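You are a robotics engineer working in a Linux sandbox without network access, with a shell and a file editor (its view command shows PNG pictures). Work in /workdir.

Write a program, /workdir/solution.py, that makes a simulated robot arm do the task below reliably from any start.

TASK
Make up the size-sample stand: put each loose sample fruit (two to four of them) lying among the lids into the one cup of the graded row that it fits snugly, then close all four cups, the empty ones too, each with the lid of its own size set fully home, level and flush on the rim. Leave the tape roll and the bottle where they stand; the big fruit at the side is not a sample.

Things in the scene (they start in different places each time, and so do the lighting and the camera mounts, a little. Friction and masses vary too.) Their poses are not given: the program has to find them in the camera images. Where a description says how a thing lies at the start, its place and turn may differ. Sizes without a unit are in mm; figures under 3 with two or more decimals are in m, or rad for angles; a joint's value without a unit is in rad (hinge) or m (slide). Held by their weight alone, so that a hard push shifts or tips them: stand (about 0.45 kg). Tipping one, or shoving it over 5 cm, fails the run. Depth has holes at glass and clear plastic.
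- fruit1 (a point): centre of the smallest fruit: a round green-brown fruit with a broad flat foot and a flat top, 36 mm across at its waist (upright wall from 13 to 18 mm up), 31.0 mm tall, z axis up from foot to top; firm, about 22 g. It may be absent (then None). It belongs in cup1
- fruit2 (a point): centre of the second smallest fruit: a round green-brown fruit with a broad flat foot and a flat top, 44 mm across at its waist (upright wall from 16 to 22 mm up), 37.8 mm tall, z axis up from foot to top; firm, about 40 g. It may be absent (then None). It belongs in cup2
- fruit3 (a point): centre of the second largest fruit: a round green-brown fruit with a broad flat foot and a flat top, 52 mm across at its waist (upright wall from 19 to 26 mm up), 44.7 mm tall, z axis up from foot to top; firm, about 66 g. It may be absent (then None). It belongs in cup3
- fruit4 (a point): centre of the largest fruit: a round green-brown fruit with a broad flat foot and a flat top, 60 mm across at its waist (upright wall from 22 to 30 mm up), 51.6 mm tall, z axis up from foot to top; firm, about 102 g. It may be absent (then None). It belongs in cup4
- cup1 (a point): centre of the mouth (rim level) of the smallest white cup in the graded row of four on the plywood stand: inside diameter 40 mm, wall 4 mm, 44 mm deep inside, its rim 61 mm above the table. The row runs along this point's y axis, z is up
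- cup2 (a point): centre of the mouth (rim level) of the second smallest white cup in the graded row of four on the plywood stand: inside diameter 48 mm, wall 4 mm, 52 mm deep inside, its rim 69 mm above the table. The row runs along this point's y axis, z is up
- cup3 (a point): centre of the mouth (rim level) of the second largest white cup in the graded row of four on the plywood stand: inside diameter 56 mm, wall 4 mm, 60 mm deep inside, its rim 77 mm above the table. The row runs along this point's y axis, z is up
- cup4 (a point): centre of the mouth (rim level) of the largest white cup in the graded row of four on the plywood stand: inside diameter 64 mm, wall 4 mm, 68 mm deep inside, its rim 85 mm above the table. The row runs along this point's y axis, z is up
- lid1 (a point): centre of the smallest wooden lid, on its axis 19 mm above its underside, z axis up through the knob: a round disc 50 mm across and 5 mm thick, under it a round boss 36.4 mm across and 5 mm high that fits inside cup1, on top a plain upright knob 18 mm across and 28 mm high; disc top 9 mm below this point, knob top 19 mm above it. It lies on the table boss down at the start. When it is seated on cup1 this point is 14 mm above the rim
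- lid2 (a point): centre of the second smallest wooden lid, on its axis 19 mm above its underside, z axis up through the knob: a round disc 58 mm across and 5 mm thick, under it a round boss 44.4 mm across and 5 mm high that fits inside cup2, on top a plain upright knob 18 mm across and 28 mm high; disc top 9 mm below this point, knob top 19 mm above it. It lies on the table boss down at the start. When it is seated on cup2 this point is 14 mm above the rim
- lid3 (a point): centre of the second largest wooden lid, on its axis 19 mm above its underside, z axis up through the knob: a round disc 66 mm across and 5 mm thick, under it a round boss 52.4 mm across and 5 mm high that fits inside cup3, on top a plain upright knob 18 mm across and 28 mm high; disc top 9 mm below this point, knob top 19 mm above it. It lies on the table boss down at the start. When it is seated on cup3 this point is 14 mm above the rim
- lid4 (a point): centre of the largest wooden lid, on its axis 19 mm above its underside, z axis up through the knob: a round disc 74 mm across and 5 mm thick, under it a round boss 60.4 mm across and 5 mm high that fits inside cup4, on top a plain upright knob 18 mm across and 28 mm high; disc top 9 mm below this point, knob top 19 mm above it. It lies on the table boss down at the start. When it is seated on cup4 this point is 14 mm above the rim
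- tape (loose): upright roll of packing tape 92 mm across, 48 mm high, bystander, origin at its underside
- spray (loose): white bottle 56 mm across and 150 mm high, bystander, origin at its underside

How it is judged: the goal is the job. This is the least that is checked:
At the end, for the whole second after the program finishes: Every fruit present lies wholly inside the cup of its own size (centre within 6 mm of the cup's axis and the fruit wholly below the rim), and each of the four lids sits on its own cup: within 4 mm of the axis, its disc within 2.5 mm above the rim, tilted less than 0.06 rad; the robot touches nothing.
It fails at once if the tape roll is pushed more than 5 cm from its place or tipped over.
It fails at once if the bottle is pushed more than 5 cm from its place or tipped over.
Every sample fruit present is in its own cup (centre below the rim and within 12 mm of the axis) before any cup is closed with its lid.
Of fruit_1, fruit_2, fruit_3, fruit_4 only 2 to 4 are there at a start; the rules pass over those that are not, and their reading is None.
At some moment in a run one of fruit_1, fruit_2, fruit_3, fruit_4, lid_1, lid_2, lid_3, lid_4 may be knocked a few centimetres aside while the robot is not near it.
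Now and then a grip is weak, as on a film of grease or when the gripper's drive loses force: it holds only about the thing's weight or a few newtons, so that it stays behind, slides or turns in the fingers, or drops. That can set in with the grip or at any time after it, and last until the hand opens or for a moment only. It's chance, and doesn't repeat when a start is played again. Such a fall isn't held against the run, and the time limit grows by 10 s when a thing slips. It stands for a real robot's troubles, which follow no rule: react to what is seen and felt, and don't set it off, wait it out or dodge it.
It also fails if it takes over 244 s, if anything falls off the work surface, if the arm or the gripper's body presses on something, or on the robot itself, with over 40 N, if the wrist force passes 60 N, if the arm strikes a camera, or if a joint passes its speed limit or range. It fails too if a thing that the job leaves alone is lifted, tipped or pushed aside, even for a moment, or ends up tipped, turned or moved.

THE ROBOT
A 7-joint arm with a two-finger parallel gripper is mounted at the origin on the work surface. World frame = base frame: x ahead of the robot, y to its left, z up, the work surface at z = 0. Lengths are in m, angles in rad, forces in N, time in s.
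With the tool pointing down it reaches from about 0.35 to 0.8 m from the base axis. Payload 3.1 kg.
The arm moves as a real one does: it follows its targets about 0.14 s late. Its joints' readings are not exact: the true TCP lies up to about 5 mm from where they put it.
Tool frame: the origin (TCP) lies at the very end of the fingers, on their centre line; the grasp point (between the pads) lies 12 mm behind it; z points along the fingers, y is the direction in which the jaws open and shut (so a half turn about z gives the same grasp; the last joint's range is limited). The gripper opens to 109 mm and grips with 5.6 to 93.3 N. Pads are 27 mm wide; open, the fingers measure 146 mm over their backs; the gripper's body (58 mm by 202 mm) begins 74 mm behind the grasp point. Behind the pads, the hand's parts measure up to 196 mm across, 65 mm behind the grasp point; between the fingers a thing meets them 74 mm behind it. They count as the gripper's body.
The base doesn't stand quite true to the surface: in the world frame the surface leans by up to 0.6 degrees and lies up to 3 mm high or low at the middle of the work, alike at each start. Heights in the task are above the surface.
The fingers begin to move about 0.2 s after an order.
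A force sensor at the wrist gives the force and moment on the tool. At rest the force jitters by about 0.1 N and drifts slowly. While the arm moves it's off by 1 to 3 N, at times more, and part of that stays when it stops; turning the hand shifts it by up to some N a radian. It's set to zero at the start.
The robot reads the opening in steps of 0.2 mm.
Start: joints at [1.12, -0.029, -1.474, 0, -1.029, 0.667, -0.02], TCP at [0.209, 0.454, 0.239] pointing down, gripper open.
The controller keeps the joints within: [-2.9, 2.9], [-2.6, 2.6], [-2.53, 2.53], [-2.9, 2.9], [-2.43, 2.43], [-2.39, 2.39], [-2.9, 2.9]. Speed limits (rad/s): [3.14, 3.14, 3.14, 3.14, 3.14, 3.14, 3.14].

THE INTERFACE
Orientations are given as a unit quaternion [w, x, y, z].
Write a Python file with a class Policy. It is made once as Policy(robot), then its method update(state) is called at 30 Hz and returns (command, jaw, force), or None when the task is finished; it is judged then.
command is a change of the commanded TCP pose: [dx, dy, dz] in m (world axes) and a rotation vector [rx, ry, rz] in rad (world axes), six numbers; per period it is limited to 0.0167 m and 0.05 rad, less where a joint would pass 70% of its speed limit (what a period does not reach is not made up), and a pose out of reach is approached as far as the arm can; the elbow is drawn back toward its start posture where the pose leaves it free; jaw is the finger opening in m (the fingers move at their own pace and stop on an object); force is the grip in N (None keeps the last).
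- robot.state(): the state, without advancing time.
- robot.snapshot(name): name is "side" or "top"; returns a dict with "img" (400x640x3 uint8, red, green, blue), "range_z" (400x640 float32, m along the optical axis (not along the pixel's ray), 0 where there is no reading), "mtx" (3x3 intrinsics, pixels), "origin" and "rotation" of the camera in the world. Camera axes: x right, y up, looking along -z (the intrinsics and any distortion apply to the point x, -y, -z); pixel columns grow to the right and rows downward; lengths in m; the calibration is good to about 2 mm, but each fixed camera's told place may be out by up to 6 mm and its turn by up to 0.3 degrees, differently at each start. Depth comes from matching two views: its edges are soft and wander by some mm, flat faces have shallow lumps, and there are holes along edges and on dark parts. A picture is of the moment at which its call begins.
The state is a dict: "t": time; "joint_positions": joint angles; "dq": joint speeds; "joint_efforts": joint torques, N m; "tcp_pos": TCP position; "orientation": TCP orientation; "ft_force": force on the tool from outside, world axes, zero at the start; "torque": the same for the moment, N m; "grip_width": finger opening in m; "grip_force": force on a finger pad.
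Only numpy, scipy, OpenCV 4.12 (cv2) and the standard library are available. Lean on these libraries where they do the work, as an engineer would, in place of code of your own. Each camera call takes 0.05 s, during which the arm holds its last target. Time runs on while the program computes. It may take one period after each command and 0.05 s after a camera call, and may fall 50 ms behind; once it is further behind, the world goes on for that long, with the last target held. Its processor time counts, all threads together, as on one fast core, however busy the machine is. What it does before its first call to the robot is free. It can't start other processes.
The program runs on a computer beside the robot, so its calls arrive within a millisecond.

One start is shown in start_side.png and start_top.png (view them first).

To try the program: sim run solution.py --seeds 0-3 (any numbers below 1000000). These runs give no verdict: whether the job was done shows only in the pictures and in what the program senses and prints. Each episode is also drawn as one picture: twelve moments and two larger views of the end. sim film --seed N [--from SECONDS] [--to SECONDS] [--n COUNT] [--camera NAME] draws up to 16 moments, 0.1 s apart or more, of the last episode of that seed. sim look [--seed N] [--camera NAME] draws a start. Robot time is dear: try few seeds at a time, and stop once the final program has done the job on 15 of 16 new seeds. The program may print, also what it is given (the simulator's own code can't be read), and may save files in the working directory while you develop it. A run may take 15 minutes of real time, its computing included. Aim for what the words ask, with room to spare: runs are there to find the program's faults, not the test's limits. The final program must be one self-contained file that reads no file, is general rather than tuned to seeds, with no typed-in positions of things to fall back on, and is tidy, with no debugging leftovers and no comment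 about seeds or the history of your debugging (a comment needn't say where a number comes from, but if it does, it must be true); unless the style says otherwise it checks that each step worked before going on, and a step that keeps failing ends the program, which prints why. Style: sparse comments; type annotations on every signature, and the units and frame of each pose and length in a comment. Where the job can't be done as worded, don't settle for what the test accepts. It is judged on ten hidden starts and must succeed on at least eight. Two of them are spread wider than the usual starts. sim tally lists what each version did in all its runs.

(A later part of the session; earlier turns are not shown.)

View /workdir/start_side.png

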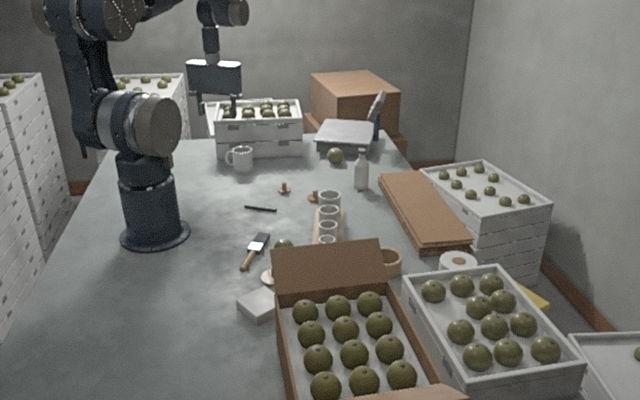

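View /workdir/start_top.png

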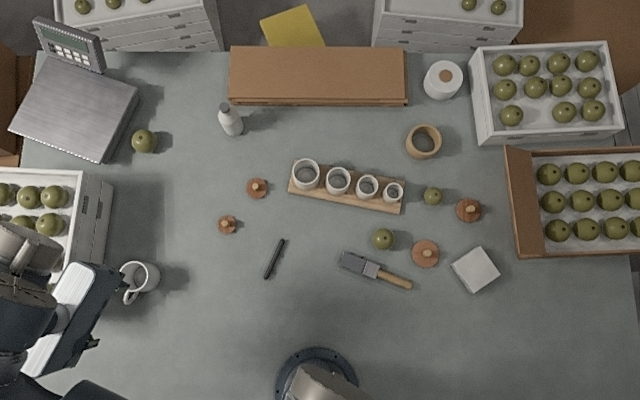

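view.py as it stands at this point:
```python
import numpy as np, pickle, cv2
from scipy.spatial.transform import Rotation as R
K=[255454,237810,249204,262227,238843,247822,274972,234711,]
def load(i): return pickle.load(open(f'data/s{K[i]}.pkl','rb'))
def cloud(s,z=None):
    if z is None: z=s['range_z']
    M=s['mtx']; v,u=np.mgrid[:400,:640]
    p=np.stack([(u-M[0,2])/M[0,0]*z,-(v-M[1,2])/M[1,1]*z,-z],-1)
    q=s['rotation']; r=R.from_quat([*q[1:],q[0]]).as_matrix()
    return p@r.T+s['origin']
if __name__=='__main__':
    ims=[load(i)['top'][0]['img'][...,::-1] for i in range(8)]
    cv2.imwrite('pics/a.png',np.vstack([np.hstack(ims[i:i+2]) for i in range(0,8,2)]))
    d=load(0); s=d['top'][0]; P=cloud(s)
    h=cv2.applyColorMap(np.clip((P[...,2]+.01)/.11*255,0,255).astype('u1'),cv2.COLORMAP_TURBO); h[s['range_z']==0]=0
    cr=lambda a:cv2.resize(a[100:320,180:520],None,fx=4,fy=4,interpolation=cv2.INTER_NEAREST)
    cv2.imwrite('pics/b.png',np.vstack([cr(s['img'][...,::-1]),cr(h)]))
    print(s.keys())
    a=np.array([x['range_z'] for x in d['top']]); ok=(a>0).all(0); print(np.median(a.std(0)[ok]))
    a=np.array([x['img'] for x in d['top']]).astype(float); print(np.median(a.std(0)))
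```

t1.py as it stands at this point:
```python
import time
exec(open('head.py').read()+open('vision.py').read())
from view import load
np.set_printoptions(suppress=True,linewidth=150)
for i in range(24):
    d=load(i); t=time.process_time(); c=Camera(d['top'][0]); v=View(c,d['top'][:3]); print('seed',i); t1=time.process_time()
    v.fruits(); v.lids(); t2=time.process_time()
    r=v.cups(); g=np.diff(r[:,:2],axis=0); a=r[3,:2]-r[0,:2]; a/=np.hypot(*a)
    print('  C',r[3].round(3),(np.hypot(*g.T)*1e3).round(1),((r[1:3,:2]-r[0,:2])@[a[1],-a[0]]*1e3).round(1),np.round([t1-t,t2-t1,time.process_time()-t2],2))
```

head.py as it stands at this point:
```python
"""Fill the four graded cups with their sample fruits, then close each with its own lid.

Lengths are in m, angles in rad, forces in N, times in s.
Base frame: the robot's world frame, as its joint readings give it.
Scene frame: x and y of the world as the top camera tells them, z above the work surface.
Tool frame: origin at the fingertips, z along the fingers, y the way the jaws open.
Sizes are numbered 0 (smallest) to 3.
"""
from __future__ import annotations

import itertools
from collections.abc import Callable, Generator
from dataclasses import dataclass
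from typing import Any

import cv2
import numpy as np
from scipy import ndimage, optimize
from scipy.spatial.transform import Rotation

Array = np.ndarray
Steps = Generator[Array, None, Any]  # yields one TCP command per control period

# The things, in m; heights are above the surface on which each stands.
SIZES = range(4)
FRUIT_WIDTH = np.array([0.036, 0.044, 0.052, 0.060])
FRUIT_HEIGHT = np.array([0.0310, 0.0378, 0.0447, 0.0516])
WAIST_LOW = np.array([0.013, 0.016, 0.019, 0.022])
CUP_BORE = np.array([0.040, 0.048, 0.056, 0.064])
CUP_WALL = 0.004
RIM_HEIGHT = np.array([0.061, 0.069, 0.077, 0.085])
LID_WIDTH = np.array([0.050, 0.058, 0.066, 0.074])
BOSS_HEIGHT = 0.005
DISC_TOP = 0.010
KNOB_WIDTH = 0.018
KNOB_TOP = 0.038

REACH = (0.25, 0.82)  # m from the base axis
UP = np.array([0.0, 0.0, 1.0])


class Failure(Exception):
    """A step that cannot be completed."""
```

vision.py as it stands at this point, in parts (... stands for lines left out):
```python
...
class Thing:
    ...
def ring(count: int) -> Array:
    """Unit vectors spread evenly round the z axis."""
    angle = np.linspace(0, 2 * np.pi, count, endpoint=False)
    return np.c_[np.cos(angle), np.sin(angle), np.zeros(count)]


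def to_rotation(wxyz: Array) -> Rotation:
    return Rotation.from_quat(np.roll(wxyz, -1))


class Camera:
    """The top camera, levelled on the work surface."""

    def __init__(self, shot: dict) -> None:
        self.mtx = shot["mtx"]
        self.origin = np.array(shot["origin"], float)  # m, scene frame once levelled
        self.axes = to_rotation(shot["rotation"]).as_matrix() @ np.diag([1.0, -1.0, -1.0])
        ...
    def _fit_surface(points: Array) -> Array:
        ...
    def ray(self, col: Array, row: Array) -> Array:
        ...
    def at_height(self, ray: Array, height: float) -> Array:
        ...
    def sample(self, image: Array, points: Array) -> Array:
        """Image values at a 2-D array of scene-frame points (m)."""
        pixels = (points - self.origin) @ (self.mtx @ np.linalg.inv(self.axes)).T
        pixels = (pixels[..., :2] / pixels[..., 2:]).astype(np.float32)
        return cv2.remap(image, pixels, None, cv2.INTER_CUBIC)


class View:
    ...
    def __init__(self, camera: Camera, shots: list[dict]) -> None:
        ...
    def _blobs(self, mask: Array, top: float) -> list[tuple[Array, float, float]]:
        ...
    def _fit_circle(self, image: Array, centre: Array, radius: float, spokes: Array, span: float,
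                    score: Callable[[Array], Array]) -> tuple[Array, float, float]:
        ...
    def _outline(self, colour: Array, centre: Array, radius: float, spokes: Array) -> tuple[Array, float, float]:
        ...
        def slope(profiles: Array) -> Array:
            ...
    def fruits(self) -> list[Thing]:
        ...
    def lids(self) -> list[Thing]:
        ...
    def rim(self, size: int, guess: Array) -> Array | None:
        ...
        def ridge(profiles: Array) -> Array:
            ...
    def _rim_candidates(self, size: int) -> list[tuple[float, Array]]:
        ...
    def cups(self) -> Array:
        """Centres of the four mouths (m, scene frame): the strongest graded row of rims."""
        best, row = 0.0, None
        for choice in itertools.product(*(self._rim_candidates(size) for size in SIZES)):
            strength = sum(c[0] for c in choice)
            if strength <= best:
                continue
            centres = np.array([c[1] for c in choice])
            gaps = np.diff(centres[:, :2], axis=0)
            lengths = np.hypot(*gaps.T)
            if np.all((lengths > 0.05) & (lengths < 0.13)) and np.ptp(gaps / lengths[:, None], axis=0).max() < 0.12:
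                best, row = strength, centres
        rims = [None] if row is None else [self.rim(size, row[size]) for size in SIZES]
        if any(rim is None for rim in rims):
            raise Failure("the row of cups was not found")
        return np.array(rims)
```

```bash
cd /workdir; cat > solution.py <<'E'
"""Fill the four graded cups with their sample fruits, then close each with its own lid.

Lengths are in m, angles in rad, forces in N, times in s. Sizes are numbered 0 (smallest) to 3.
Base frame: the robot's world frame, as its joint readings give it.
Scene frame: x and y of the world as the top camera tells them, z above the work surface.
Tool frame: origin at the fingertips, z along the fingers, y the way the jaws open.
A pose is [x, y, z, yaw, tilt] of the tool; tilt is about the jaw axis, 0 pointing down.

The forearm hides the hand from the camera, so the two frames are tied together by touch:
a cup at each end of the row is centred between the jaws and then looked at.
"""
from __future__ import annotations

import itertools
from collections import Counter, deque
from collections.abc import Callable, Generator
from dataclasses import dataclass
from typing import Any

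import cv2
import numpy as np
from scipy import ndimage, optimize, signal
from scipy.spatial import cKDTree
from scipy.spatial.transform import Rotation

Array = np.ndarray
Steps = Generator[Array, None, Any]  # yields one TCP command per control period

# The things, in m; heights are above the surface on which each stands.
SIZES = range(4)
FRUIT_WIDTH = np.array([0.036, 0.044, 0.052, 0.060])
FRUIT_HEIGHT = np.array([0.0310, 0.0378, 0.0447, 0.0516])
WAIST_LOW = np.array([0.013, 0.016, 0.019, 0.022])
CUP_BORE = np.array([0.040, 0.048, 0.056, 0.064])
CUP_WALL = 0.004
RIM_HEIGHT = np.array([0.061, 0.069, 0.077, 0.085])
LID_WIDTH = np.array([0.050, 0.058, 0.066, 0.074])
BOSS_HEIGHT = 0.005
DISC_TOP = 0.010
KNOB_WIDTH = 0.018
KNOB_TOP = 0.038

# The hand, in m, tool frame.
PAD_HALF_WIDTH = 0.0135
FINGER_THICKNESS = 0.0185
BODY_START = 0.077
BODY_HALF_SIZE = (0.029, 0.101)
NECK_START = 0.18
NECK_RADIUS = 0.04

RATE = 30  # commands per s
LAG = 4  # periods by which the arm trails its target
REACH = (0.25, 0.84)  # m from the base axis, where things are sought
ARM_FLOOR = 0.23  # m above the surface; the parked arm is wholly above it
PARK = np.array([0.135, 0.30, 0.25])  # m, base frame, on the left; mirrored for the right
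CELL = 0.002  # m, pitch of the overhead search grid
TRIES = 5
UP = np.array([0.0, 0.0, 1.0])


class Failure(Exception):
    """The job cannot be completed."""


class Setback(Exception):
    """A step went wrong and is worth another try after a fresh look."""


@dataclass
class Thing:
    size: int
    foot: Array  # centre of its underside, m, scene frame
    width: float  # m
    height: float  # m


@dataclass
class Grasp:
    pose: Array  # m and rad, scene frame
    turn: float  # rad of free yaw from this pose on, for a second, crosswise grip
    opening: float  # m
    room: float  # m between the hand and the nearest obstacle


def ring(count: int) -> Array:
    """Unit vectors spread evenly round the z axis."""
    angle = np.linspace(0, 2 * np.pi, count, endpoint=False)
    return np.c_[np.cos(angle), np.sin(angle), np.zeros(count)]


def to_rotation(wxyz: Array) -> Rotation:
    return Rotation.from_quat(np.roll(wxyz, -1))


def attitude(pose: Array) -> Rotation:
    return Rotation.from_euler("ZY", [pose[3], np.pi + pose[4]])


def backed_off(pose: Array, distance: float) -> Array:
    """The pose `distance` m further back along the fingers, in the same frame."""
    return pose - np.r_[attitude(pose).apply(UP) * distance, 0, 0]


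def bearing(point: Array) -> float:
    """Direction (rad) of a point as seen from the base axis."""
    return float(np.arctan2(point[1], point[0]))


def kernel_radii() -> Array:
    """Distance (m) of each cell of a filter kernel from its middle."""
    offsets = np.arange(-24, 25) * CELL
    return np.hypot(*np.meshgrid(offsets, offsets))


class Camera:
    """The top camera, levelled on the work surface."""

    def __init__(self, shot: dict) -> None:
        self.mtx = shot["mtx"]
        self.origin = np.array(shot["origin"], float)  # m, scene frame once levelled
        self.axes = to_rotation(shot["rotation"]).as_matrix() @ np.diag([1.0, -1.0, -1.0])
        self.surface = self._fit_surface(self.origin + self._rays(shot) * shot["range_z"][..., None])
        shear = np.eye(3)
        shear[2, :2] = -self.surface[:2]
        self.origin = shear @ self.origin - self.surface[2] * UP
        self.axes = shear @ self.axes
        self.rays = self._rays(shot).astype(np.float32)  # m per m of depth, scene frame

    def _rays(self, shot: dict) -> Array:
        row, col = np.indices(shot["range_z"].shape)
        return np.dstack([col, row, np.ones_like(col)]) @ (self.axes @ np.linalg.inv(self.mtx)).T

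    @staticmethod
    def _fit_surface(points: Array) -> Array:
        """(a, b, c) of the surface z = a x + b y + c, from points in m in the world as the camera tells it."""
        points = points[::2, ::2].reshape(-1, 3)
        points = points[(np.abs(points[:, 2]) < 0.025) & (np.hypot(*points[:, :2].T) < 0.7)]
        design = np.c_[points[:, :2], np.ones(len(points))]
        keep = np.ones(len(points), bool)
        for band in (0.008, 0.005, 0.004, 0.004):
            plane = np.linalg.lstsq(design[keep], points[keep, 2], rcond=None)[0]
            keep = np.abs(design @ plane - points[:, 2]) < band
        return plane

    def slide(self, points: Array, height: float) -> Array:
        """Scene-frame points (m) moved along their lines of sight to `height` m above the surface."""
        rays = points - self.origin
        return self.origin + rays * (height - self.origin[2]) / rays[..., 2:]

    def sample(self, image: Array, points: Array) -> Array:
        """Image values at a 2-D array of scene-frame points (m)."""
        pixels = (points - self.origin) @ (self.mtx @ np.linalg.inv(self.axes)).T
        return cv2.remap(image, (pixels[..., :2] / pixels[..., 2:]).astype(np.float32), None, cv2.INTER_CUBIC)


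class View:
    """A few top pictures averaged, and what can be found in them. All points: m, scene frame."""

    def __init__(self, camera: Camera, shots: list[dict]) -> None:
        self.camera = camera
        depths = np.array([shot["range_z"] for shot in shots])
        readings = (depths > 0).sum(0)
        depth = (depths.sum(0) / np.maximum(readings, 1)).astype(np.float32)
        points = camera.rays * depth[..., None] + camera.origin.astype(np.float32)
        self.height = cv2.medianBlur(np.where(readings > 0, points[..., 2], 0), 3)
        radius = np.hypot(points[..., 0], points[..., 1])
        arm = cv2.dilate((self.height > ARM_FLOOR).astype(np.uint8), np.ones((9, 9), np.uint8)) > 0
        usable = (readings > 0) & ~arm & (radius > 0.2) & (radius < 1.0)
        self.obstacles = points[usable & (self.height > 0.006)]

        rgb = np.mean([shot["img"] for shot in shots], 0, dtype=np.float32)
        table = np.median(rgb[usable & (np.abs(self.height) < 0.003)][::7], 0)
        red, green, blue = cv2.split(rgb / table)
        self.grey = 0.3 * red + 0.59 * green + 0.11 * blue
        shade = cv2.GaussianBlur(self.grey, None, 1.5) + 0.02
        self.orange = (red - green) / shade
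        self.olive = (green - blue) / shade - 0.7 * np.maximum(self.orange, 0)

    @staticmethod
    def _grid(height: float) -> Array:
        x, y = np.meshgrid(np.arange(0.15, REACH[1] + 0.04, CELL), np.arange(-0.64, 0.64, CELL), indexing="ij")
        return np.dstack([x, y, np.full_like(x, height)])

    def _patch(self, image: Array, centre: Array, inner: float, outer: float) -> Array:
        """Image values on a level annulus with these radii (m)."""
        return self.camera.sample(image, centre + ring(24)[:, None] * np.linspace(inner, outer, 5)[:, None])

    def _fit_circle(self, image: Array, centre: Array, radius: float, spokes: Array, span: float,
                    score: Callable[[Array], Array]) -> tuple[Array, float, float]:
        """Circle through the best-scoring point of each spoke, sought within `span` m of `radius` m.

        Gives its centre, its radius (m) and the share of spokes that agree with it.
        """
        steps = radius + np.arange(-span - 0.002, span + 0.002, 0.0002)
        profiles = self.camera.sample(image, centre + spokes[:, None] * steps[:, None])
        edge = steps[10:-10][score(profiles)[:, 10:-10].argmax(1)]
        plane = spokes[[0, len(spokes) // 4]]
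        marks = edge[:, None] * spokes @ plane.T
        fit = optimize.least_squares(lambda c: np.hypot(*(marks - c[:2]).T) - c[2], [0, 0, np.median(edge)],
                                     loss="cauchy", f_scale=0.0007, x_scale=0.001, ftol=1e-4)
        return centre + fit.x[:2] @ plane, float(fit.x[2]), float(np.mean(np.abs(fit.fun) < 0.0015))

    def _outline(self, colour: Array, centre: Array, width: float, spokes: Array) -> tuple[Array, float, float]:
        """Centre, width (m) and roundness (0 to 1) of a coloured patch."""
        def fall(profiles: Array) -> Array:
            return -ndimage.gaussian_filter1d(profiles, 6, order=1, mode="nearest")

        radius = width / 2
        for span in (0.009, 0.006):
            centre, radius, share = self._fit_circle(colour, centre, radius, spokes, span, fall)
        return centre, 2 * radius, share

    def _spots(self, colour: Array, widths: Array, contrast: float) -> list[tuple[Array, float]]:
        """Rough centre and width (m) of each round patch that stands out in a colour."""
        grid = self._grid(0.015)
        image = self.camera.sample(colour, grid)
        radii = kernel_radii()
        responses = []
        for width in widths:
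            inside = (radii < width / 2) & (radii > width / 2 - 0.012)
            outside = (radii > width / 2) & (radii < width / 2 + 0.010)
            responses.append(cv2.filter2D(image, -1, inside / inside.sum() - outside / outside.sum()))
        best = np.max(responses, 0)
        peaks = (best == cv2.dilate(best, np.ones((15, 15)))) & (best > contrast)
        spots = zip(grid[peaks], widths[np.argmax(responses, 0)[peaks]])
        return [(centre, width) for centre, width in spots if REACH[0] < np.hypot(*centre[:2]) < REACH[1]]

    def fruits(self) -> dict[int, Thing]:
        """The sample fruits in full view, by size."""
        found: dict[int, tuple[float, Thing]] = {}
        for centre, width in self._spots(self.olive, np.r_[FRUIT_WIDTH, 0.068], 0.10):
            top = float(np.percentile(self._patch(self.height, centre, 0, 0.35 * width), 90))
            if not 0.018 < top < 0.14:
                continue
            facing = Rotation.align_vectors([self.camera.origin - centre], [UP])[0]
            centre = self.camera.slide(centre, max(top - 0.43 * width, top / 2))
            centre, width, share = self._outline(self.olive, centre, width, facing.apply(ring(64)))
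            colour = np.median(self._patch(self.olive, centre, 0, 0.35 * width))
            on_table = top < 0.86 * width + 0.009
            gauge = (width + top / 0.86) / 2 if on_table else width
            size = int(np.abs(FRUIT_WIDTH - gauge).argmin())
            print('  F', size, centre.round(3), *np.round([width*1e3, top*1e3, gauge*1e3, share, colour], 2))  # DBG
            if share < 0.6 or colour < 0.2 or not -0.005 < gauge - FRUIT_WIDTH[size] < 0.004:
                continue
            base = 0.0 if on_table else top - FRUIT_HEIGHT[size]
            foot = self.camera.slide(centre, base + FRUIT_HEIGHT[size] / 2) - UP * FRUIT_HEIGHT[size] / 2
            if size not in found or share > found[size][0]:
                found[size] = share, Thing(size, foot, FRUIT_WIDTH[size], FRUIT_HEIGHT[size])
        return {size: fruit for size, (_, fruit) in found.items()}

    def lids(self) -> dict[int, Thing]:
        """The lids that lie knob up, by size."""
        found: dict[int, tuple[float, Thing]] = {}
        for centre, width in self._spots(self.orange, LID_WIDTH, 0.10):
            base = float(np.median(self._patch(self.height, centre, width / 2 - 0.009, width / 2 - 0.004))) - DISC_TOP
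            base = base if base > 0.007 else 0.0
            middle = base + (BOSS_HEIGHT + DISC_TOP) / 2
            centre, width, share = self._outline(self.orange, self.camera.slide(centre, middle), width, ring(64))
            foot = np.r_[centre[:2], base]
            knob = np.percentile(self._patch(self.height, foot + UP * 0.03, 0, 0.008), 80) - base
            size = int(np.abs(LID_WIDTH - width).argmin())
            print('  L', size, foot.round(3), *np.round([width*1e3, knob*1e3, share], 2))  # DBG
            if share < 0.7 or base > 0.1 or knob < 0.016 or abs(width - LID_WIDTH[size]) > 0.0035:
                continue
            if size not in found or share > found[size][0]:
                found[size] = share, Thing(size, foot, LID_WIDTH[size], KNOB_TOP)
        return {size: lid for size, (_, lid) in found.items()}

    def rim(self, size: int, guess: Array) -> Array | None:
        """Centre of a cup's mouth near a guess, or None if no open rim shows there."""
        def ridge(profiles: Array) -> Array:
            return -ndimage.gaussian_filter1d(profiles - profiles.mean(1, keepdims=True), 6, order=2, mode="nearest")

        radius = (CUP_BORE[size] + CUP_WALL) / 2
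        for span in (0.005, 0.003):
            guess, seen, share = self._fit_circle(self.grey, guess, radius, ring(96), span, ridge)
        return guess if share > 0.75 and abs(seen - radius) < 0.0012 else None

    def _rim_candidates(self, size: int) -> list[tuple[float, Array]]:
        """Strength and centre of the best bright, raised rings of a cup's size."""
        grid = self._grid(RIM_HEIGHT[size])
        grey = self.camera.sample(self.grey, grid)
        height = self.camera.sample(cv2.dilate(self.height, np.ones((5, 5))), grid)
        ridge = np.clip(grey - cv2.GaussianBlur(grey, None, 2), -0.1, 0.1) * (np.abs(height - RIM_HEIGHT[size]) < 0.025)
        kernel = np.exp(-((kernel_radii() - (CUP_BORE[size] + CUP_WALL) / 2) / CELL) ** 2)
        response = cv2.filter2D(ridge, -1, kernel / kernel.sum())
        peaks = response == cv2.dilate(response, np.ones((15, 15)))
        best = np.argsort(-response[peaks])[:6]
        return list(zip(response[peaks][best], grid[peaks][best]))

    def cups(self) -> Array | None:
        """Centres of the four open mouths: the strongest graded row of rims, if there is one."""
        choices = itertools.product(*(self._rim_candidates(size) for size in SIZES))
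        for choice in sorted(choices, key=lambda rings: -sum(strength for strength, _ in rings)):
            row = np.array([centre for _, centre in choice])
            gaps = np.diff(row[:, :2], axis=0)
            lengths = np.hypot(*gaps.T)
            if np.all((lengths > 0.05) & (lengths < 0.13)) and np.ptp(gaps / lengths[:, None], axis=0).max() < 0.12:
                rims = [self.rim(size, row[size]) for size in SIZES]
                return None if any(rim is None for rim in rims) else np.array(rims)
        return None

    def is_filled(self, size: int, mouth: Array) -> bool:
        """Whether a fruit shows inside this cup, below its rim."""
        inside = mouth - UP * 0.008
        colour = np.percentile(self._patch(self.olive, inside, 0, 0.3 * CUP_BORE[size]), 60)
        depth = mouth[2] - np.median(self._patch(self.height, inside, 0, 0.15 * CUP_BORE[size]))
        print('  filled', size, round(colour, 2), round(depth*1e3))  # DBG
        return bool(colour > 0.15 and 0.004 < depth < 0.034)

    def is_closed(self, size: int, mouth: Array) -> bool:
        """Whether the cup's own lid shows squarely on it."""
        disc = mouth + UP * (DISC_TOP - BOSS_HEIGHT) / 2
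        if np.median(self._patch(self.orange, disc, 0.012, CUP_BORE[size] / 2)) < 0.15:
            return False
        centre, width, _ = self._outline(self.orange, disc, LID_WIDTH[size], ring(64))
        print('  closed', size, ((centre - disc)*1e3).round(1), round(width*1e3, 1))  # DBG
        return bool(np.linalg.norm(centre - disc) < 0.005 and abs(width - LID_WIDTH[size]) < 0.006)

    def around(self, thing: Thing) -> Array:
        """The obstacle points less those of one thing, whose soft depth edge trails away from the camera."""
        points = self.obstacles
        own = np.zeros(len(points), bool)
        for height in thing.foot[2] + np.array([0.15, 0.55, 0.9]) * thing.height:
            own |= np.hypot(*(self.camera.slide(points, height) - thing.foot)[:, :2].T) < thing.width / 2 + 0.005
        return points[~own | (points[:, 2] > thing.foot[2] + thing.height + 0.012)]


class HandEye:
    """Maps the scene frame to the base frame: a Gaussian process on the offsets found by touch."""

    def __init__(self, surface: Array) -> None:
        self.surface = surface
        self.seen: list[Array] = []  # m, scene frame
        self.offsets: list[Array] = []  # m, base frame

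    def _prior(self, point: Array) -> Array:
        return point + UP * (self.surface @ [point[0], point[1], 1])

    def add(self, seen: Array, felt: Array) -> None:
        """Note that a scene-frame point lies at `felt` in the base frame (both m)."""
        self.seen.append(seen.copy())
        self.offsets.append(felt - self._prior(seen))

    def to_base(self, place: Array) -> Array:
        """A scene-frame point or pose in the base frame (m, rad)."""
        point = self._prior(place[:3])
        if self.seen:
            sites = np.array(self.seen + [place[:3]])[:, :2]
            sites -= sites[:-1].mean(0)
            covariance = 0.01 ** 2 + 0.006 ** 2 * sites @ sites.T
            weights = np.linalg.solve(covariance[:-1, :-1] + 0.0002 ** 2 * np.eye(len(self.seen)), covariance[:-1, -1])
            point = point + weights @ self.offsets
        return np.r_[point, place[3:]]


def room(obstacles: Array, pose: Array, opening: float) -> float:
    """Sideways gap (m) that the hand keeps as it comes along its fingers to a pose (m, rad, scene frame)."""
    local = (obstacles - pose[:3]) @ attitude(pose).as_matrix()
    x, y, behind = np.abs(local[:, 0]), np.abs(local[:, 1]), -local[:, 2]
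    parts = ((-0.007, PAD_HALF_WIDTH, opening / 2 + FINGER_THICKNESS),
             (BODY_START - 0.015, BODY_HALF_SIZE[0] + 0.004, BODY_HALF_SIZE[1] + 0.004),
             (NECK_START - 0.015, NECK_RADIUS + 0.004, NECK_RADIUS + 0.004))
    gaps = np.full(len(local), np.inf)
    for start, half_x, half_y in parts:
        gaps = np.minimum(gaps, np.where(behind > start, np.maximum(x - half_x, y - half_y), np.inf))
    return float(np.partition(np.r_[gaps, 1, 1, 1], 2)[2])  # the third smallest, to ride over stray points


def plan_grasp(obstacles: Array, tips: Array, opening: float, turn: float, yaw_now: float,
               tilt: float = 0.0, lowest: float = 0.0) -> Grasp:
    """The roomiest yaw for fingertips at `tips` (m, scene frame) that leaves `turn` rad free to swing through.

    With a tilt, no corner of a pad comes below the height `lowest` (m).
    """
    step = np.pi / 24
    near = obstacles[np.hypot(*(obstacles - tips)[:, :2].T) < 0.15 + 0.25 * abs(np.sin(tilt))]
    pivot = np.r_[tips[:2], max(tips[2], lowest + PAD_HALF_WIDTH * abs(np.sin(tilt))) + 0.006]
    poses = [backed_off(np.r_[pivot, bearing(tips) + step * k, tilt], -0.006) for k in range(-16, 17)]
    rooms = np.array([room(near, pose, opening) for pose in poses])
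    count = round(turn / step)
    best = (-np.inf, None)
    for low in range(len(poses) - count):
        gap = rooms[low:low + count + 1].min()
        for first, last in ((low, low + count), (low + count, low)):
            merit = min(gap, 0.025) - 0.002 * abs(poses[first][3] - yaw_now) - 0.002 * step * abs(last - 16)
            if merit > best[0]:
                best = merit, Grasp(poses[first], (last - first) * step, opening, gap)
    return best[1]


def plan_pick(obstacles: Array, tips: Array, width: float, turns: tuple[float, ...], yaw_now: float,
              lowest: float) -> Grasp:
    """The plainest grasp with room to spare on a part `width` m wide at `tips` (m, scene frame)."""
    options = [(turn, 0.0) for turn in turns] + [(0.0, s * t) for t in (0.25, 0.45, 0.65) for s in (1, -1)]
    tried = []
    for turn, tilt in options:
        for slack in (0.026, 0.014):
            tried.append(plan_grasp(obstacles, tips, width + slack, turn, yaw_now, tilt, lowest))
            if tried[-1].room > 0.008:
                return tried[-1]
    best = max(tried, key=lambda grasp: grasp.room)
    if best.room < 0.001:
        raise Setback("no room for the hand")
    return best


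def free_spot(obstacles: Array, near: Array) -> Array:
    """A clear place on the surface not far from `near` (m, scene frame)."""
    radius, angle = (a.ravel() for a in np.meshgrid(np.arange(0.38, 0.62, 0.015), np.arange(-0.9, 0.9, 0.03)))
    spots = np.c_[radius * np.cos(angle), radius * np.sin(angle)]
    to_any = cKDTree(obstacles[:, :2]).query(spots)[0]
    to_tall = cKDTree(obstacles[obstacles[:, 2] > 0.06, :2]).query(spots)[0]
    merit = np.minimum(np.minimum(to_any, to_tall - 0.06), 0.075) - 0.04 * np.hypot(*(spots - near[:2]).T)
    return np.r_[spots[merit.argmax()], 0]


def plan_route(obstacles: Array, start: Array, goal: Array, via: Array | None) -> list[Array]:
    """Poses from `start` to `goal` (m, rad, base frame): out along the fingers, low over everything, and in."""
    def safe_height(xy: Array) -> float:
        distance = np.hypot(*(obstacles[:, :2] - xy).T)
        return max(obstacles[distance < 0.08, 2].max(initial=0.01) + 0.045,
                   obstacles[distance < 0.135, 2].max(initial=0) + 0.03 - BODY_START)

    def above(pose: Array) -> Array:
        if pose[2] > ARM_FLOOR:
            return pose
        return backed_off(pose, max(safe_height(pose[:2]) - pose[2], 0.04) / np.cos(pose[4]))

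    first, last = above(start), above(goal)
    if via is None and abs(bearing(first) - bearing(last)) > 1.0:
        middle = (bearing(first) + bearing(last)) / 2
        via = 0.42 * np.array([np.cos(middle), np.sin(middle)])
    corners = np.array([first[:2], last[:2]] if via is None else [first[:2], via[:2], last[:2]])
    along = np.r_[0, np.cumsum(np.hypot(*np.diff(corners, axis=0).T) + 1e-6)]
    share = np.linspace(0, 1, int(along[-1] / 0.03) + 2)
    poses = first + share[:, None] * (last - first)
    for axis in (0, 1):
        poses[:, axis] = np.interp(share * along[-1], along, corners[:, axis])
    needed = ndimage.maximum_filter1d([safe_height(pose[:2]) for pose in poses], 3)
    needed = np.minimum(np.maximum.accumulate(needed), np.maximum.accumulate(needed[::-1])[::-1])
    poses[:, 2] = np.maximum(poses[:, 2], needed)
    return [start, first, *poses, last, goal]


class Arm:
    """Motion and gripper primitives. All poses: m and rad, base frame."""

    def __init__(self, state: dict) -> None:
        self.state = state
        self.forces: deque[Array] = deque([state["ft_force"]], maxlen=5)
        heading = to_rotation(state["orientation"]).apply([-1, 0, 0])
        self.pose = np.r_[state["tcp_pos"], bearing(heading), 0]  # the present target
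        self.targets: deque[Array] = deque([self.pose], maxlen=LAG + 1)
        self.jaw = state["grip_width"]
        self.squeeze = 20.0
        self.holding = 0.0  # m, width of what is being carried

    def sense(self, state: dict) -> None:
        self.state = state
        self.forces.append(state["ft_force"])

    def _error(self, pose: Array) -> Array:
        """Shift (m) and rotation vector (rad) from the measured pose to `pose`."""
        turn = attitude(pose) * to_rotation(self.state["orientation"]).inv()
        return np.r_[pose[:3] - self.state["tcp_pos"], turn.as_rotvec()]

    def _step(self, pose: Array, gain: float = 0.0) -> Steps:
        """Command the next target; `gain` feeds back the tracking error."""
        if self.state["grip_width"] < 0.6 * self.holding:
            self.holding = 0.0
            raise Setback("it slipped out of the fingers")
        command = np.r_[pose[:3] - self.pose[:3], (attitude(pose) * attitude(self.pose).inv()).as_rotvec()]
        self.pose = pose
        self.targets.append(pose)
        yield command + gain * self._error(self.targets[0])

    def wait(self, seconds: float, gain: float = 0.0) -> Steps:
        for _ in range(round(seconds * RATE)):
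            yield from self._step(self.pose, gain)

    def follow(self, route: list[Array], window: float = 0.4) -> Steps:
        """Run through the poses, corners rounded over `window` s, the first and last legs slowly."""
        poses = np.array(route)
        legs = np.diff(poses, axis=0)
        lengths = np.linalg.norm(legs[:, :3], axis=1)
        swing = np.diff(np.arctan2(poses[:, 1], poses[:, 0]))
        times = np.max([lengths / 0.42, np.hypot(legs[:, 3], legs[:, 4]) / 1.35,
                        np.abs(legs[:, 3] - swing) / 1.8, np.abs(swing) / 1.2], 0) + 1e-6
        times[[0, -1]] = np.maximum(times[[0, -1]], np.minimum(lengths[[0, -1]], 0.04) / 0.14)
        clock = np.r_[0, np.cumsum(times)]
        weights = signal.windows.hann(round(window * RATE) + 2)[1:-1]
        ticks = np.arange(2 - len(weights), clock[-1] * RATE + len(weights)) / RATE
        smooth = [np.convolve(np.interp(ticks, clock, axis), weights / weights.sum(), "valid") for axis in poses.T]
        for pose in np.transpose(smooth):
            yield from self._step(pose)

    def move(self, pose: Array) -> Steps:
        yield from self.follow([self.pose, pose], 0.25)

    def settle(self) -> Steps:
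        """Come to rest on the target, making up any motion that the controller cut short."""
        yield from self.wait(0.2)
        for _ in range(2 * RATE):
            error = self._error(self.pose)
            if np.linalg.norm(error[:3]) < 0.002 and np.linalg.norm(error[3:]) < 0.012:
                return
            yield from self._step(self.pose, 0.1)
        raise Setback("the arm does not reach its target")

    def creep(self, goal: Array, speed: float, limit: float = 3.5) -> Steps:
        """Go straight to `goal` at `speed` m/s. On meeting `limit` N, stop and give the TCP position (m) there."""
        start, rest = self.pose, np.mean(self.forces, 0)
        length = np.linalg.norm(goal[:3] - start[:3]) + 1e-9
        direction = (goal[:3] - start[:3]) / length
        count = int(np.ceil(length / speed * RATE))
        for tick in range(1, count + LAG + 2):
            yield from self._step(start + (goal - start) * min(tick / count, 1), 0.08)
            if (rest - self.state["ft_force"]) @ direction > limit:
                contact = self.state["tcp_pos"].copy()
                yield from self._step(np.r_[contact - 0.0003 * direction, goal[3:]])
                yield from self.wait(0.17)
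                return contact
        return None

    def _jaws_stop(self) -> Steps:
        yield from self.wait(0.3)
        for _ in range(15):
            before = self.state["grip_width"]
            yield from self.wait(0.1)
            if abs(self.state["grip_width"] - before) < 0.0004:
                return

    def open(self, opening: float) -> Steps:
        """Open to `opening` m."""
        self.holding, self.jaw = 0.0, opening
        yield from self._jaws_stop()

    def close(self, force: float) -> Steps:
        """Grip with `force` N and give the width (m) of what is met."""
        self.jaw, self.squeeze = 0.0, force
        yield from self._jaws_stop()
        return self.state["grip_width"]


class Policy:
    def __init__(self, robot: Any) -> None:
        self.robot = robot
        self.arm = Arm(robot.state())
        self.camera = Camera(robot.snapshot("top"))
        self.hand_eye = HandEye(self.camera.surface)
        self.view: View
        self.obstacles: Array  # m, scene frame; without the thing in hand
        self.cups: Array | None = None  # centres of the mouths, m, scene frame
        self.lidded: set[int] = set()
        self.tries: Counter[str] = Counter()
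        self.steps = self._job()

    def update(self, state: dict) -> tuple[Array, float, float] | None:
        self.arm.sense(state)
        try:
            return next(self.steps), self.arm.jaw, self.arm.squeeze
        except StopIteration:
            print(f"Done after {state['t']:.0f} s.")
        except Failure as failure:
            print(f"Stopped after {state['t']:.0f} s: {failure}.")
        return None

    def _job(self) -> Steps:
        self._look()
        for end in ((0, 1), (3, 2)):
            known = len(self.hand_eye.seen)
            while len(self.hand_eye.seen) == known:
                yield from self._attempt(f"feeling for cup {end[0] + 1}", self._calibrate(end))

        samples: set[int] = set()
        while True:
            fruits = self.view.fruits()
            filled = {size for size in SIZES if self.view.is_filled(size, self.cups[size])}
            samples |= fruits.keys()
            if not samples - filled:
                break
            size = self._next(samples - filled, fruits)
            yield from self._attempt(f"placing fruit {size + 1}", self._fill(size, fruits.get(size)),
                                     self._side(samples - filled - {size}, fruits))
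        if len(filled) < 2:
            raise Failure("fewer than two sample fruits were found")

        while True:
            self.lidded = {size for size in self.lidded if self.view.is_closed(size, self.cups[size])}
            pending = set(SIZES) - self.lidded
            if not pending:
                return
            lids = self.view.lids()
            size = self._next(pending, lids)
            yield from self._attempt(f"seating lid {size + 1}", self._cover(size, lids.get(size)),
                                     self._side(pending - {size}, lids))

    def _next(self, pending: set[int], things: dict[int, Thing]) -> int:
        """The nearest pending thing; those not in view come last."""
        return min(pending, key=lambda size: np.linalg.norm(things[size].foot - self.arm.pose[:3])
                   if size in things else np.inf)

    @staticmethod
    def _side(pending: set[int], things: dict[int, Thing]) -> float:
        """Where the remaining work lies: left if positive, right if negative."""
        return sum(things[size].foot[1] for size in pending if size in things)

    def _attempt(self, name: str, steps: Steps, side: float = 0.0) -> Steps:
        """Run one step of the job, then leave the camera's view and look again."""
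        self.tries[name] += 1
        print(f"{self.arm.state['t']:.1f} {name}")  # DBG
        try:
            yield from steps
        except Setback as setback:
            print(f"At {self.arm.state['t']:.0f} s, {name}: {setback}.")
            self.arm.holding = 0.0
            yield from self._park(0.0)
            if self.tries[name] >= TRIES:
                raise Failure(f"{name} failed {TRIES} times, last because {setback}") from None
        else:
            if self.tries[name] > TRIES:
                raise Failure(f"{name} does not last: the camera keeps showing it undone")
            yield from self._park(side)

    def _park(self, side: float) -> Steps:
        if np.linalg.norm(np.abs(self.arm.pose[:3]) - PARK) > 0.001:
            place = PARK * [1, np.copysign(1, side or self.arm.pose[1]), 1]
            yaw = np.clip(self.arm.pose[3], bearing(place) - 1.8, bearing(place) + 1.8)
            yield from self.arm.follow(plan_route(self.obstacles, self.arm.pose, np.r_[place, yaw, 0], None))
            self._look()
        elif self.tries.total():
            yield from self.arm.wait(0.1)

    def _look(self) -> None:
        """Take a fresh view and follow the stand, which may have been nudged."""
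        self.view = View(self.camera, [self.robot.snapshot("top") for _ in range(3)])
        self.obstacles = self.view.obstacles
        rims = {} if self.cups is None else {size: self.view.rim(size, self.cups[size])
                                             for size in set(SIZES) - self.lidded}
        if not self.lidded and (not rims or any(rim is None for rim in rims.values())):
            row = self.view.cups()
            if row is not None:
                self.cups = row
                return
        if self.cups is None:
            raise Failure("the row of cups was not found")
        for size, rim in rims.items():
            if rim is not None:
                if np.linalg.norm(rim - self.cups[size]) > 0.0005: print('  cup moved', size, ((rim - self.cups[size])*1e3).round(1))  # DBG
                self.cups[size] = rim

    def _go(self, pose: Array, via: Array | None = None) -> Steps:
        """Travel to a base-frame pose (m, rad), optionally over the point `via` (m)."""
        yield from self.arm.follow(plan_route(self.obstacles, self.arm.pose, pose, via))
        yield from self.arm.settle()

    def _cup(self, size: int) -> Thing:
        return Thing(size, self.cups[size] * [1, 1, 0], CUP_BORE[size] + 2 * CUP_WALL, RIM_HEIGHT[size])

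    def _grip(self, grasp: Grasp, widths: tuple[float, float], force: float) -> Steps:
        """Close on a part whose width lies in `widths` (m); where there is room, centre it with a crosswise grip."""
        if grasp.turn:
            width = yield from self.arm.close(10.0)
            print('  first grip', round(width*1e3, 1), np.mean(self.arm.forces, 0).round(1))  # DBG
            yield from self.arm.open(grasp.opening)
            yield from self.arm.move(self.arm.pose + [0, 0, 0, grasp.turn, 0])
            yield from self.arm.settle()
        print('  before', np.mean(self.arm.forces, 0).round(1))  # DBG
        width = yield from self.arm.close(force)
        print('  grip', round(width*1e3, 1), np.mean(self.arm.forces, 0).round(1), round(self.arm.state['grip_force'], 1), (self.arm._error(self.arm.pose)*1e3).round(1))  # DBG
        if not widths[0] < width < widths[1]:
            yield from self.arm.open(grasp.opening)
            raise Setback(f"the jaws met something {width * 1000:.0f} mm wide")
        self.arm.holding = width

    def _calibrate(self, sizes: tuple[int, ...]) -> Steps:
        """Find one of these cups in the base frame: touch its rim, centre it in the jaws, then look at it."""
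        depth = 0.009  # m, fingertips below the rim
        plans = []
        for size, turn in itertools.product(sizes, (np.pi / 2,)):
            cup = self._cup(size)
            grasp = plan_grasp(self.view.around(cup), self.cups[size] - UP * depth, cup.width + 0.028, turn,
                               self.arm.pose[3])
            plans.append((cup, grasp))
        cup, grasp = max(plans, key=lambda plan: min(plan[1].room, 0.010))
        print('  cup', cup.size, grasp)  # DBG
        if grasp.room < 0.003:
            raise Setback("no room for the hand")
        rim = backed_off(self.hand_eye.to_base(grasp.pose), depth)
        doubt = 0.006 if self.hand_eye.seen else 0.014  # m, in the height of the rim
        self.arm.jaw = CUP_BORE[cup.size] - 0.012
        yield from self._go(backed_off(rim, doubt))
        contact = yield from self.arm.creep(backed_off(rim, -doubt), 0.012)
        if contact is None:
            raise Setback("the rim was not felt")
        rim[2] = contact[2]
        self.arm.jaw = grasp.opening
        yield from self.arm.move(backed_off(rim, 0.003))
        yield from self.arm.open(grasp.opening)
        if (yield from self.arm.creep(backed_off(rim, -depth), 0.02)) is not None:
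            raise Setback("a finger landed on the stand")
        yield from self._grip(grasp, (cup.width - 0.002, cup.width + 0.002), 10.0)
        felt = np.r_[self.arm.state["tcp_pos"][:2], contact[2]]
        yield from self.arm.open(grasp.opening)
        yield from self._park(0.0)
        seen = self.view.rim(cup.size, self.cups[cup.size])
        if seen is None:
            raise Setback("its rim was not seen afterwards")
        self.hand_eye.add(seen, felt)
        print('  offset', (self.hand_eye.offsets[-1]*1e3).round(2))  # DBG

    def _carry_to_cup(self, size: int, height: float, opening: float) -> Steps:
        """Bring the fingertips `height` m over a cup's mouth, from the front so as to cross no other cup."""
        mouth = self.cups[size]
        grasp = plan_grasp(self.view.around(self._cup(size)), mouth, opening, 0.0, self.arm.pose[3])
        front = np.cross(self.cups[3] - self.cups[0], UP)
        front *= -np.sign(front @ mouth) * 0.13 / np.linalg.norm(front)
        rim = self.hand_eye.to_base(grasp.pose)
        nearby = np.linalg.norm(self.arm.pose[:2] - rim[:2]) < 0.03
        print('  place room', round(grasp.room*1e3))  # DBG
        yield from self._go(backed_off(rim, height), None if nearby else rim[:3] + front)
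        return rim

    def _set_aside(self, thing: Thing, grasp: Grasp) -> Steps:
        """Put the thing in hand down, just as it was lifted, where it can be gripped squarely."""
        shift = free_spot(self.obstacles, thing.foot) - thing.foot
        pose = self.hand_eye.to_base(grasp.pose + np.r_[shift, 0, 0])
        pose[3] += np.clip(grasp.pose[3] - bearing(pose), -2.1, 2.1) - (grasp.pose[3] - bearing(pose))
        yield from self._go(pose + [0, 0, 0.02, 0, 0])
        yield from self.arm.creep(pose - [0, 0, 0.006, 0, 0], 0.018)
        yield from self.arm.open(grasp.opening)

    def _fill(self, size: int, fruit: Thing | None) -> Steps:
        if fruit is None:
            raise Setback("it is neither in its cup nor in view")
        self.obstacles = self.view.around(fruit)
        tips = WAIST_LOW[size] - 0.004  # m above its foot
        grasp = plan_pick(self.obstacles, fruit.foot + UP * tips, fruit.width, (0.0,), self.arm.pose[3],
                          fruit.foot[2] + 0.006)
        print('  ', grasp)  # DBG
        pose = self.hand_eye.to_base(grasp.pose)
        self.arm.jaw = grasp.opening
        yield from self._go(backed_off(pose, fruit.height - tips + 0.004))
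        if (yield from self.arm.creep(pose, 0.028)) is not None:
            raise Setback("a finger landed on something")
        yield from self._grip(grasp, (fruit.height - 0.002, fruit.width + 0.003), 25.0)
        if grasp.pose[4]:
            yield from self._set_aside(fruit, grasp)
            return
        opening = fruit.width + 0.010
        rim = yield from self._carry_to_cup(size, tips + 0.008, opening)
        contact = yield from self.arm.creep(backed_off(rim, 0.002), 0.022, 2.5)
        print('  drop', None if contact is None else round((contact[2]-rim[2])*1e3, 1), self.arm.state['grip_width'])  # DBG
        yield from self.arm.open(opening)

    def _cover(self, size: int, lid: Thing | None) -> Steps:
        if lid is None:
            raise Setback("it is not in view, or not lying knob up")
        self.obstacles = self.view.around(lid)
        disc = lid.foot + UP * DISC_TOP
        grasp = plan_pick(self.obstacles, disc, KNOB_WIDTH, (np.pi / 2, np.pi / 3, 0.0), self.arm.pose[3], disc[2])
        print('  ', grasp)  # DBG
        pose = self.hand_eye.to_base(grasp.pose)
        self.arm.jaw = grasp.opening
        yield from self._go(backed_off(pose, KNOB_TOP - DISC_TOP + 0.006))
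        contact = yield from self.arm.creep(backed_off(pose, 0.005), 0.028)
        if contact is None:
            contact = yield from self.arm.creep(backed_off(pose, -0.010), 0.012)
        if contact is None or contact[2] > pose[2] + 0.012:
            raise Setback("the fingertips did not find its disc")
        print('  disc', round((contact[2]-pose[2])*1e3, 1))  # DBG
        yield from self.arm.move(backed_off(self.arm.pose, 0.0008))
        yield from self._grip(grasp, (KNOB_WIDTH - 0.002, KNOB_WIDTH + 0.003), 40.0)
        if grasp.turn and (yield from self._seat(size)):
            self.lidded.add(size)
            return
        yield from self._set_aside(lid, grasp)
        if grasp.turn:
            raise Setback("it would not drop into its cup")

    def _seat(self, size: int) -> Steps:
        """Set the lid in hand on its cup, trying round about until it is felt to be home. Gives whether it is."""
        hover = DISC_TOP + 0.004  # m, fingertips above the rim
        rim = yield from self._carry_to_cup(size, hover + 0.012, KNOB_WIDTH + 0.02)
        for nudge in np.vstack([np.zeros(3), 0.0025 * ring(6)[[0, 3, 1, 4, 2, 5]]]):
            home = backed_off(rim, DISC_TOP - BOSS_HEIGHT) + np.r_[nudge, 0, 0]
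            if nudge.any():
                yield from self.arm.move(backed_off(home, hover - BOSS_HEIGHT))
            contact = yield from self.arm.creep(backed_off(home, -0.003), 0.015)
            print('  lid contact', None if contact is None else round((contact[2]-home[2])*1e3, 1), np.mean(self.arm.forces, 0).round(1))  # DBG
            # The knob may have slid in the grip, so the disc is felt for, and pressed, with the jaws loose.
            yield from self.arm.open(KNOB_WIDTH + 0.005)
            contact = yield from self.arm.creep(backed_off(home, -0.004), 0.010, 5.0)
            print('  lid press', None if contact is None else round((contact[2]-home[2])*1e3, 1))  # DBG
            if contact is None:
                raise Setback("no lid was felt on the cup")
            if contact[2] < home[2] + 0.0015:
                self.arm.jaw = KNOB_WIDTH + 0.02
                yield from self.arm.wait(0.2)
                return True
            yield from self._grip(Grasp(home, 0.0, KNOB_WIDTH + 0.02, 0.0), (KNOB_WIDTH - 0.002, KNOB_WIDTH + 0.003), 40.0)
            yield from self.arm.move(backed_off(self.arm.pose, 0.005))
        return False
E
cat > t1.py <<'E'
import time
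from solution import *
from view import load
np.set_printoptions(suppress=True,linewidth=150,precision=3)
for i in range(24):
    d=load(i); t=time.process_time(); c=Camera(d['top'][0]); v=View(c,d['top'][:3]); print('seed',i); t1=time.process_time()
    F=v.fruits(); L=v.lids(); t2=time.process_time()
    r=v.cups(); t3=time.process_time()
    print('S',i,sorted(F),sorted(L),[v.is_filled(s,r[s]) for s in SIZES],np.round([t1-t,t2-t1,t3-t2],2))
    out=[]
    def f(n,fn):
        t=time.process_time()
        try: g=fn(); out.append(f'{n}:{g.room*1e3:.0f}/{g.opening*1e3:.0f}'+(f' t{np.degrees(abs(g.turn)):.0f}' if n[0]=='L' and abs(g.turn)<1.5 else '')+(f' TILT{g.pose[4]}' if g.pose[4] else '')+(f' ({time.process_time()-t:.1f}s)' if time.process_time()-t>.15 else ''))
        except Setback: out.append(n+':NONE')
    for s in SIZES:
        cup=Thing(s,r[s]*[1,1,0],CUP_BORE[s]+.008,RIM_HEIGHT[s]); f(f'C{s}',lambda:plan_grasp(v.around(cup),r[s]-UP*.009,cup.width+.028,np.pi/2,0))
    for s,x in sorted(F.items()): f(f'F{s}',lambda:plan_pick(v.around(x),x.foot+UP*(WAIST_LOW[s]-.004),x.width,(0.,),0,.006))
    for s,x in sorted(L.items()): f(f'L{s}',lambda:plan_pick(v.around(x),x.foot+UP*.01,.018,(np.pi/2,np.pi/3,0.),0,.01))
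    print('P',i,' '.join(out))
E
OMP_NUM_THREADS=1 python3 t1.py > o.txt; grep '^S' o.txt; grep '^P' o.txt;  grep '  F' o.txt | sed 's/\[.*\]//' | sort -k5n | column -c 200; grep '  L' o.txt | sed 's/\[.* \([0-9.]*\) *\]/\1/' | sort -k4n | column -c 200; grep filled o.txt | sort -k3n | tail -3
```

```text
S 0 [0, 1, 2, 3] [0, 1, 2, 3] [False, False, False, False] [0.23 0.92 0.57]
S 1 [0, 1, 2] [0, 1, 2, 3] [False, False, False, False] [0.22 0.99 0.78]
S 2 [0, 2, 3] [0, 1, 2, 3] [False, False, False, False] [0.1  0.95 0.67]
S 3 [0, 1, 2, 3] [0, 1, 2, 3] [False, False, False, False] [0.19 1.05 0.65]
S 4 [0, 1, 2, 3] [0, 1, 2, 3] [False, False, False, False] [0.12 1.01 0.62]
S 5 [1, 2, 3] [0, 1, 2, 3] [False, False, False, False] [0.13 0.94 0.65]
S 6 [0, 1, 2, 3] [0, 1, 2, 3] [False, False, False, False] [0.09 0.91 0.66]
S 7 [0, 1, 2] [0, 1, 2, 3] [False, False, False, False] [0.22 1.12 0.73]
S 8 [1, 2, 3] [0, 1, 2, 3] [False, False, False, False] [0.13 1.04 0.7 ]
S 9 [0, 2, 3] [0, 1, 2, 3] [False, False, False, False] [0.22 0.9  0.61]
S 10 [0, 1, 2] [0, 1, 2, 3] [False, False, False, False] [0.1  1.07 0.69]
S 11 [1, 2] [0, 1, 2, 3] [False, False, False, False] [0.13 0.94 0.62]
S 12 [1, 2, 3] [0, 1, 2, 3] [False, False, False, False] [0.12 1.04 0.68]
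S 13 [3] [0, 1, 2, 3] [False, False, False, False] [0.12 0.96 0.6 ]
S 14 [0, 1, 2] [0, 1, 2, 3] [False, False, False, False] [0.13 0.97 0.62]
S 15 [] [0, 1, 2, 3] [False, False, False, False] [0.1  0.94 0.61]
S 16 [1, 2, 3] [0, 1, 2, 3] [False, False, False, False] [0.19 1.16 0.66]
S 17 [0, 1, 2, 3] [0, 1, 2, 3] [False, False, False, False] [0.12 1.02 0.69]
S 18 [0, 1, 2, 3] [0, 1, 2, 3] [False, False, False, False] [0.09 0.97 0.48]
S 19 [0, 1, 2] [0, 1, 2, 3] [False, False, False, False] [0.1  0.88 0.5 ]
S 20 [0, 1, 2] [0, 1, 2, 3] [False, False, False, False] [0.17 1.01 0.65]
S 21 [0] [0, 1, 2, 3] [False, False, False, False] [0.09 0.88 0.62]
S 22 [0, 1, 2, 3] [0, 1, 2, 3] [False, False, False, False] [0.1  0.63 0.49]
S 23 [1, 2] [0, 1, 2, 3] [False, False, False, False] [0.19 0.95 0.6 ]
P 0 C0:1/76 C1:1/84 C2:4/92 C3:1000/100 F0:24/62 F1:35/70 F2:59/78 F3:10/86 TILT0.25 L0:18/44 L1:21/44 L2:29/44 L3:45/44
P 1 C0:3/76 C1:8/84 C2:2/92 C3:36/100 F0:9/62 TILT-0.45 (0.3s) F1:13/70 F2:9/78 L0:28/44 L1:25/44 L2:14/44 t0 L3:27/44
P 2 C0:4/76 C1:0/84 C2:5/92 C3:1000/100 F0:24/62 F2:NONE F3:22/86 L0:20/44 t0 TILT-0.25 (0.2s) L1:24/44 L2:25/44 L3:25/44
P 3 C0:8/76 C1:8/84 C2:6/92 C3:1000/100 F0:48/62 F1:27/70 F2:NONE F3:26/86 L0:25/44 L1:20/44 L2:28/44 L3:27/44 t0
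P 4 C0:-2/76 C1:6/84 C2:12/92 C3:31/100 F0:47/62 F1:23/70 TILT0.25 F2:NONE F3:25/86 L0:17/44 L1:26/44 L2:33/44 L3:34/44
P 5 C0:1/76 C1:3/84 C2:12/92 C3:27/100 F1:25/70 F2:NONE F3:13/86 TILT-0.45 (0.2s) L0:12/44 t60 L1:28/44 L2:28/44 L3:37/44
P 6 C0:10/76 C1:9/84 C2:4/92 C3:1000/100 F0:9/62 F1:25/70 F2:27/78 F3:28/86 L0:26/44 t0 TILT-0.45 (0.4s) L1:21/44 L2:26/44 L3:17/44
P 7 C0:0/76 C1:2/84 C2:6/92 C3:61/100 F0:27/62 F1:NONE F2:23/78 L0:23/44 L1:22/44 L2:41/44 L3:44/44
P 8 C0:-0/76 C1:3/84 C2:7/92 C3:27/100 F1:24/70 F2:NONE F3:27/86 L0:28/44 L1:27/44 L2:34/44 L3:25/44
P 9 C0:11/76 C1:1/84 C2:5/92 C3:36/100 F0:33/62 F2:8/78 F3:37/86 L0:43/44 L1:32/44 L2:38/44 L3:24/44
P 10 C0:1/76 C1:8/84 C2:12/92 C3:27/100 F0:28/62 F1:31/70 TILT0.25 F2:29/78 L0:32/44 L1:18/44 L2:34/44 L3:26/44
P 11 C0:-0/76 C1:-1/84 C2:5/92 C3:1000/100 F1:55/70 F2:NONE L0:39/44 L1:67/44 L2:27/44 t0 TILT0.25 L3:54/44
P 12 C0:1/76 C1:2/84 C2:9/92 C3:30/100 F1:30/70 F2:15/78 TILT-0.25 F3:26/86 L0:30/44 L1:41/44 L2:28/44 L3:57/44
P 13 C0:-6/76 C1:1/84 C2:4/92 C3:30/100 F3:47/86 L0:38/44 L1:43/44 L2:22/44 L3:25/44 t0
P 14 C0:6/76 C1:4/84 C2:16/92 C3:30/100 F0:51/62 F1:25/70 F2:25/78 L0:26/44 L1:19/44 L2:9/44 t0 TILT-0.25 (0.2s) L3:27/44 t60
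P 15 C0:9/76 C1:11/84 C2:15/92 C3:34/100 L0:52/44 L1:19/44 t0 TILT0.25 (0.2s) L2:18/44 L3:19/44 t0 TILT0.25
P 16 C0:4/76 C1:5/84 C2:8/92 C3:1000/100 F1:39/70 F2:NONE F3:22/86 L0:18/44 L1:24/44 t0 TILT0.25 (0.2s) L2:28/44 L3:27/44
P 17 C0:5/76 C1:2/84 C2:18/92 C3:1000/100 F0:29/62 F1:31/70 F2:18/78 F3:31/86 L0:29/44 L1:32/44 L2:25/44 L3:36/44
P 18 C0:-0/76 C1:7/84 C2:18/92 C3:28/100 F0:62/62 F1:56/70 F2:28/78 TILT-0.25 F3:64/86 L0:26/44 L1:21/44 L2:31/44 L3:40/44
P 19 C0:-3/76 C1:-0/84 C2:10/92 C3:1000/100 F0:26/62 F1:25/70 F2:72/78 L0:16/44 L1:24/44 L2:22/44 L3:13/44 t60
P 20 C0:6/76 C1:9/84 C2:5/92 C3:1000/100 F0:29/62 F1:NONE F2:42/78 L0:23/44 L1:44/44 L2:18/44 t0 L3:25/44
P 21 C0:5/76 C1:4/84 C2:5/92 C3:1000/100 F0:15/62 TILT-0.45 (0.2s) L0:15/44 t0 TILT0.25 L1:32/44 L2:13/44 L3:24/44
P 22 C0:3/76 C1:2/84 C2:6/92 C3:37/100 F0:14/62 F1:16/70 F2:NONE F3:61/86 L0:25/44 t0 L1:50/44 L2:28/44 L3:25/44
P 23 C0:4/76 C1:-2/84 C2:2/92 C3:1000/100 F1:30/70 F2:NONE L0:32/44 L1:31/44 L2:15/44 L3:26/44 t0 TILT0.25
  filled 1 0.09 50
  filled 0 0.1 45
  filled 3 0.1 66
bash: column: command not found
bash: column: command not found
```

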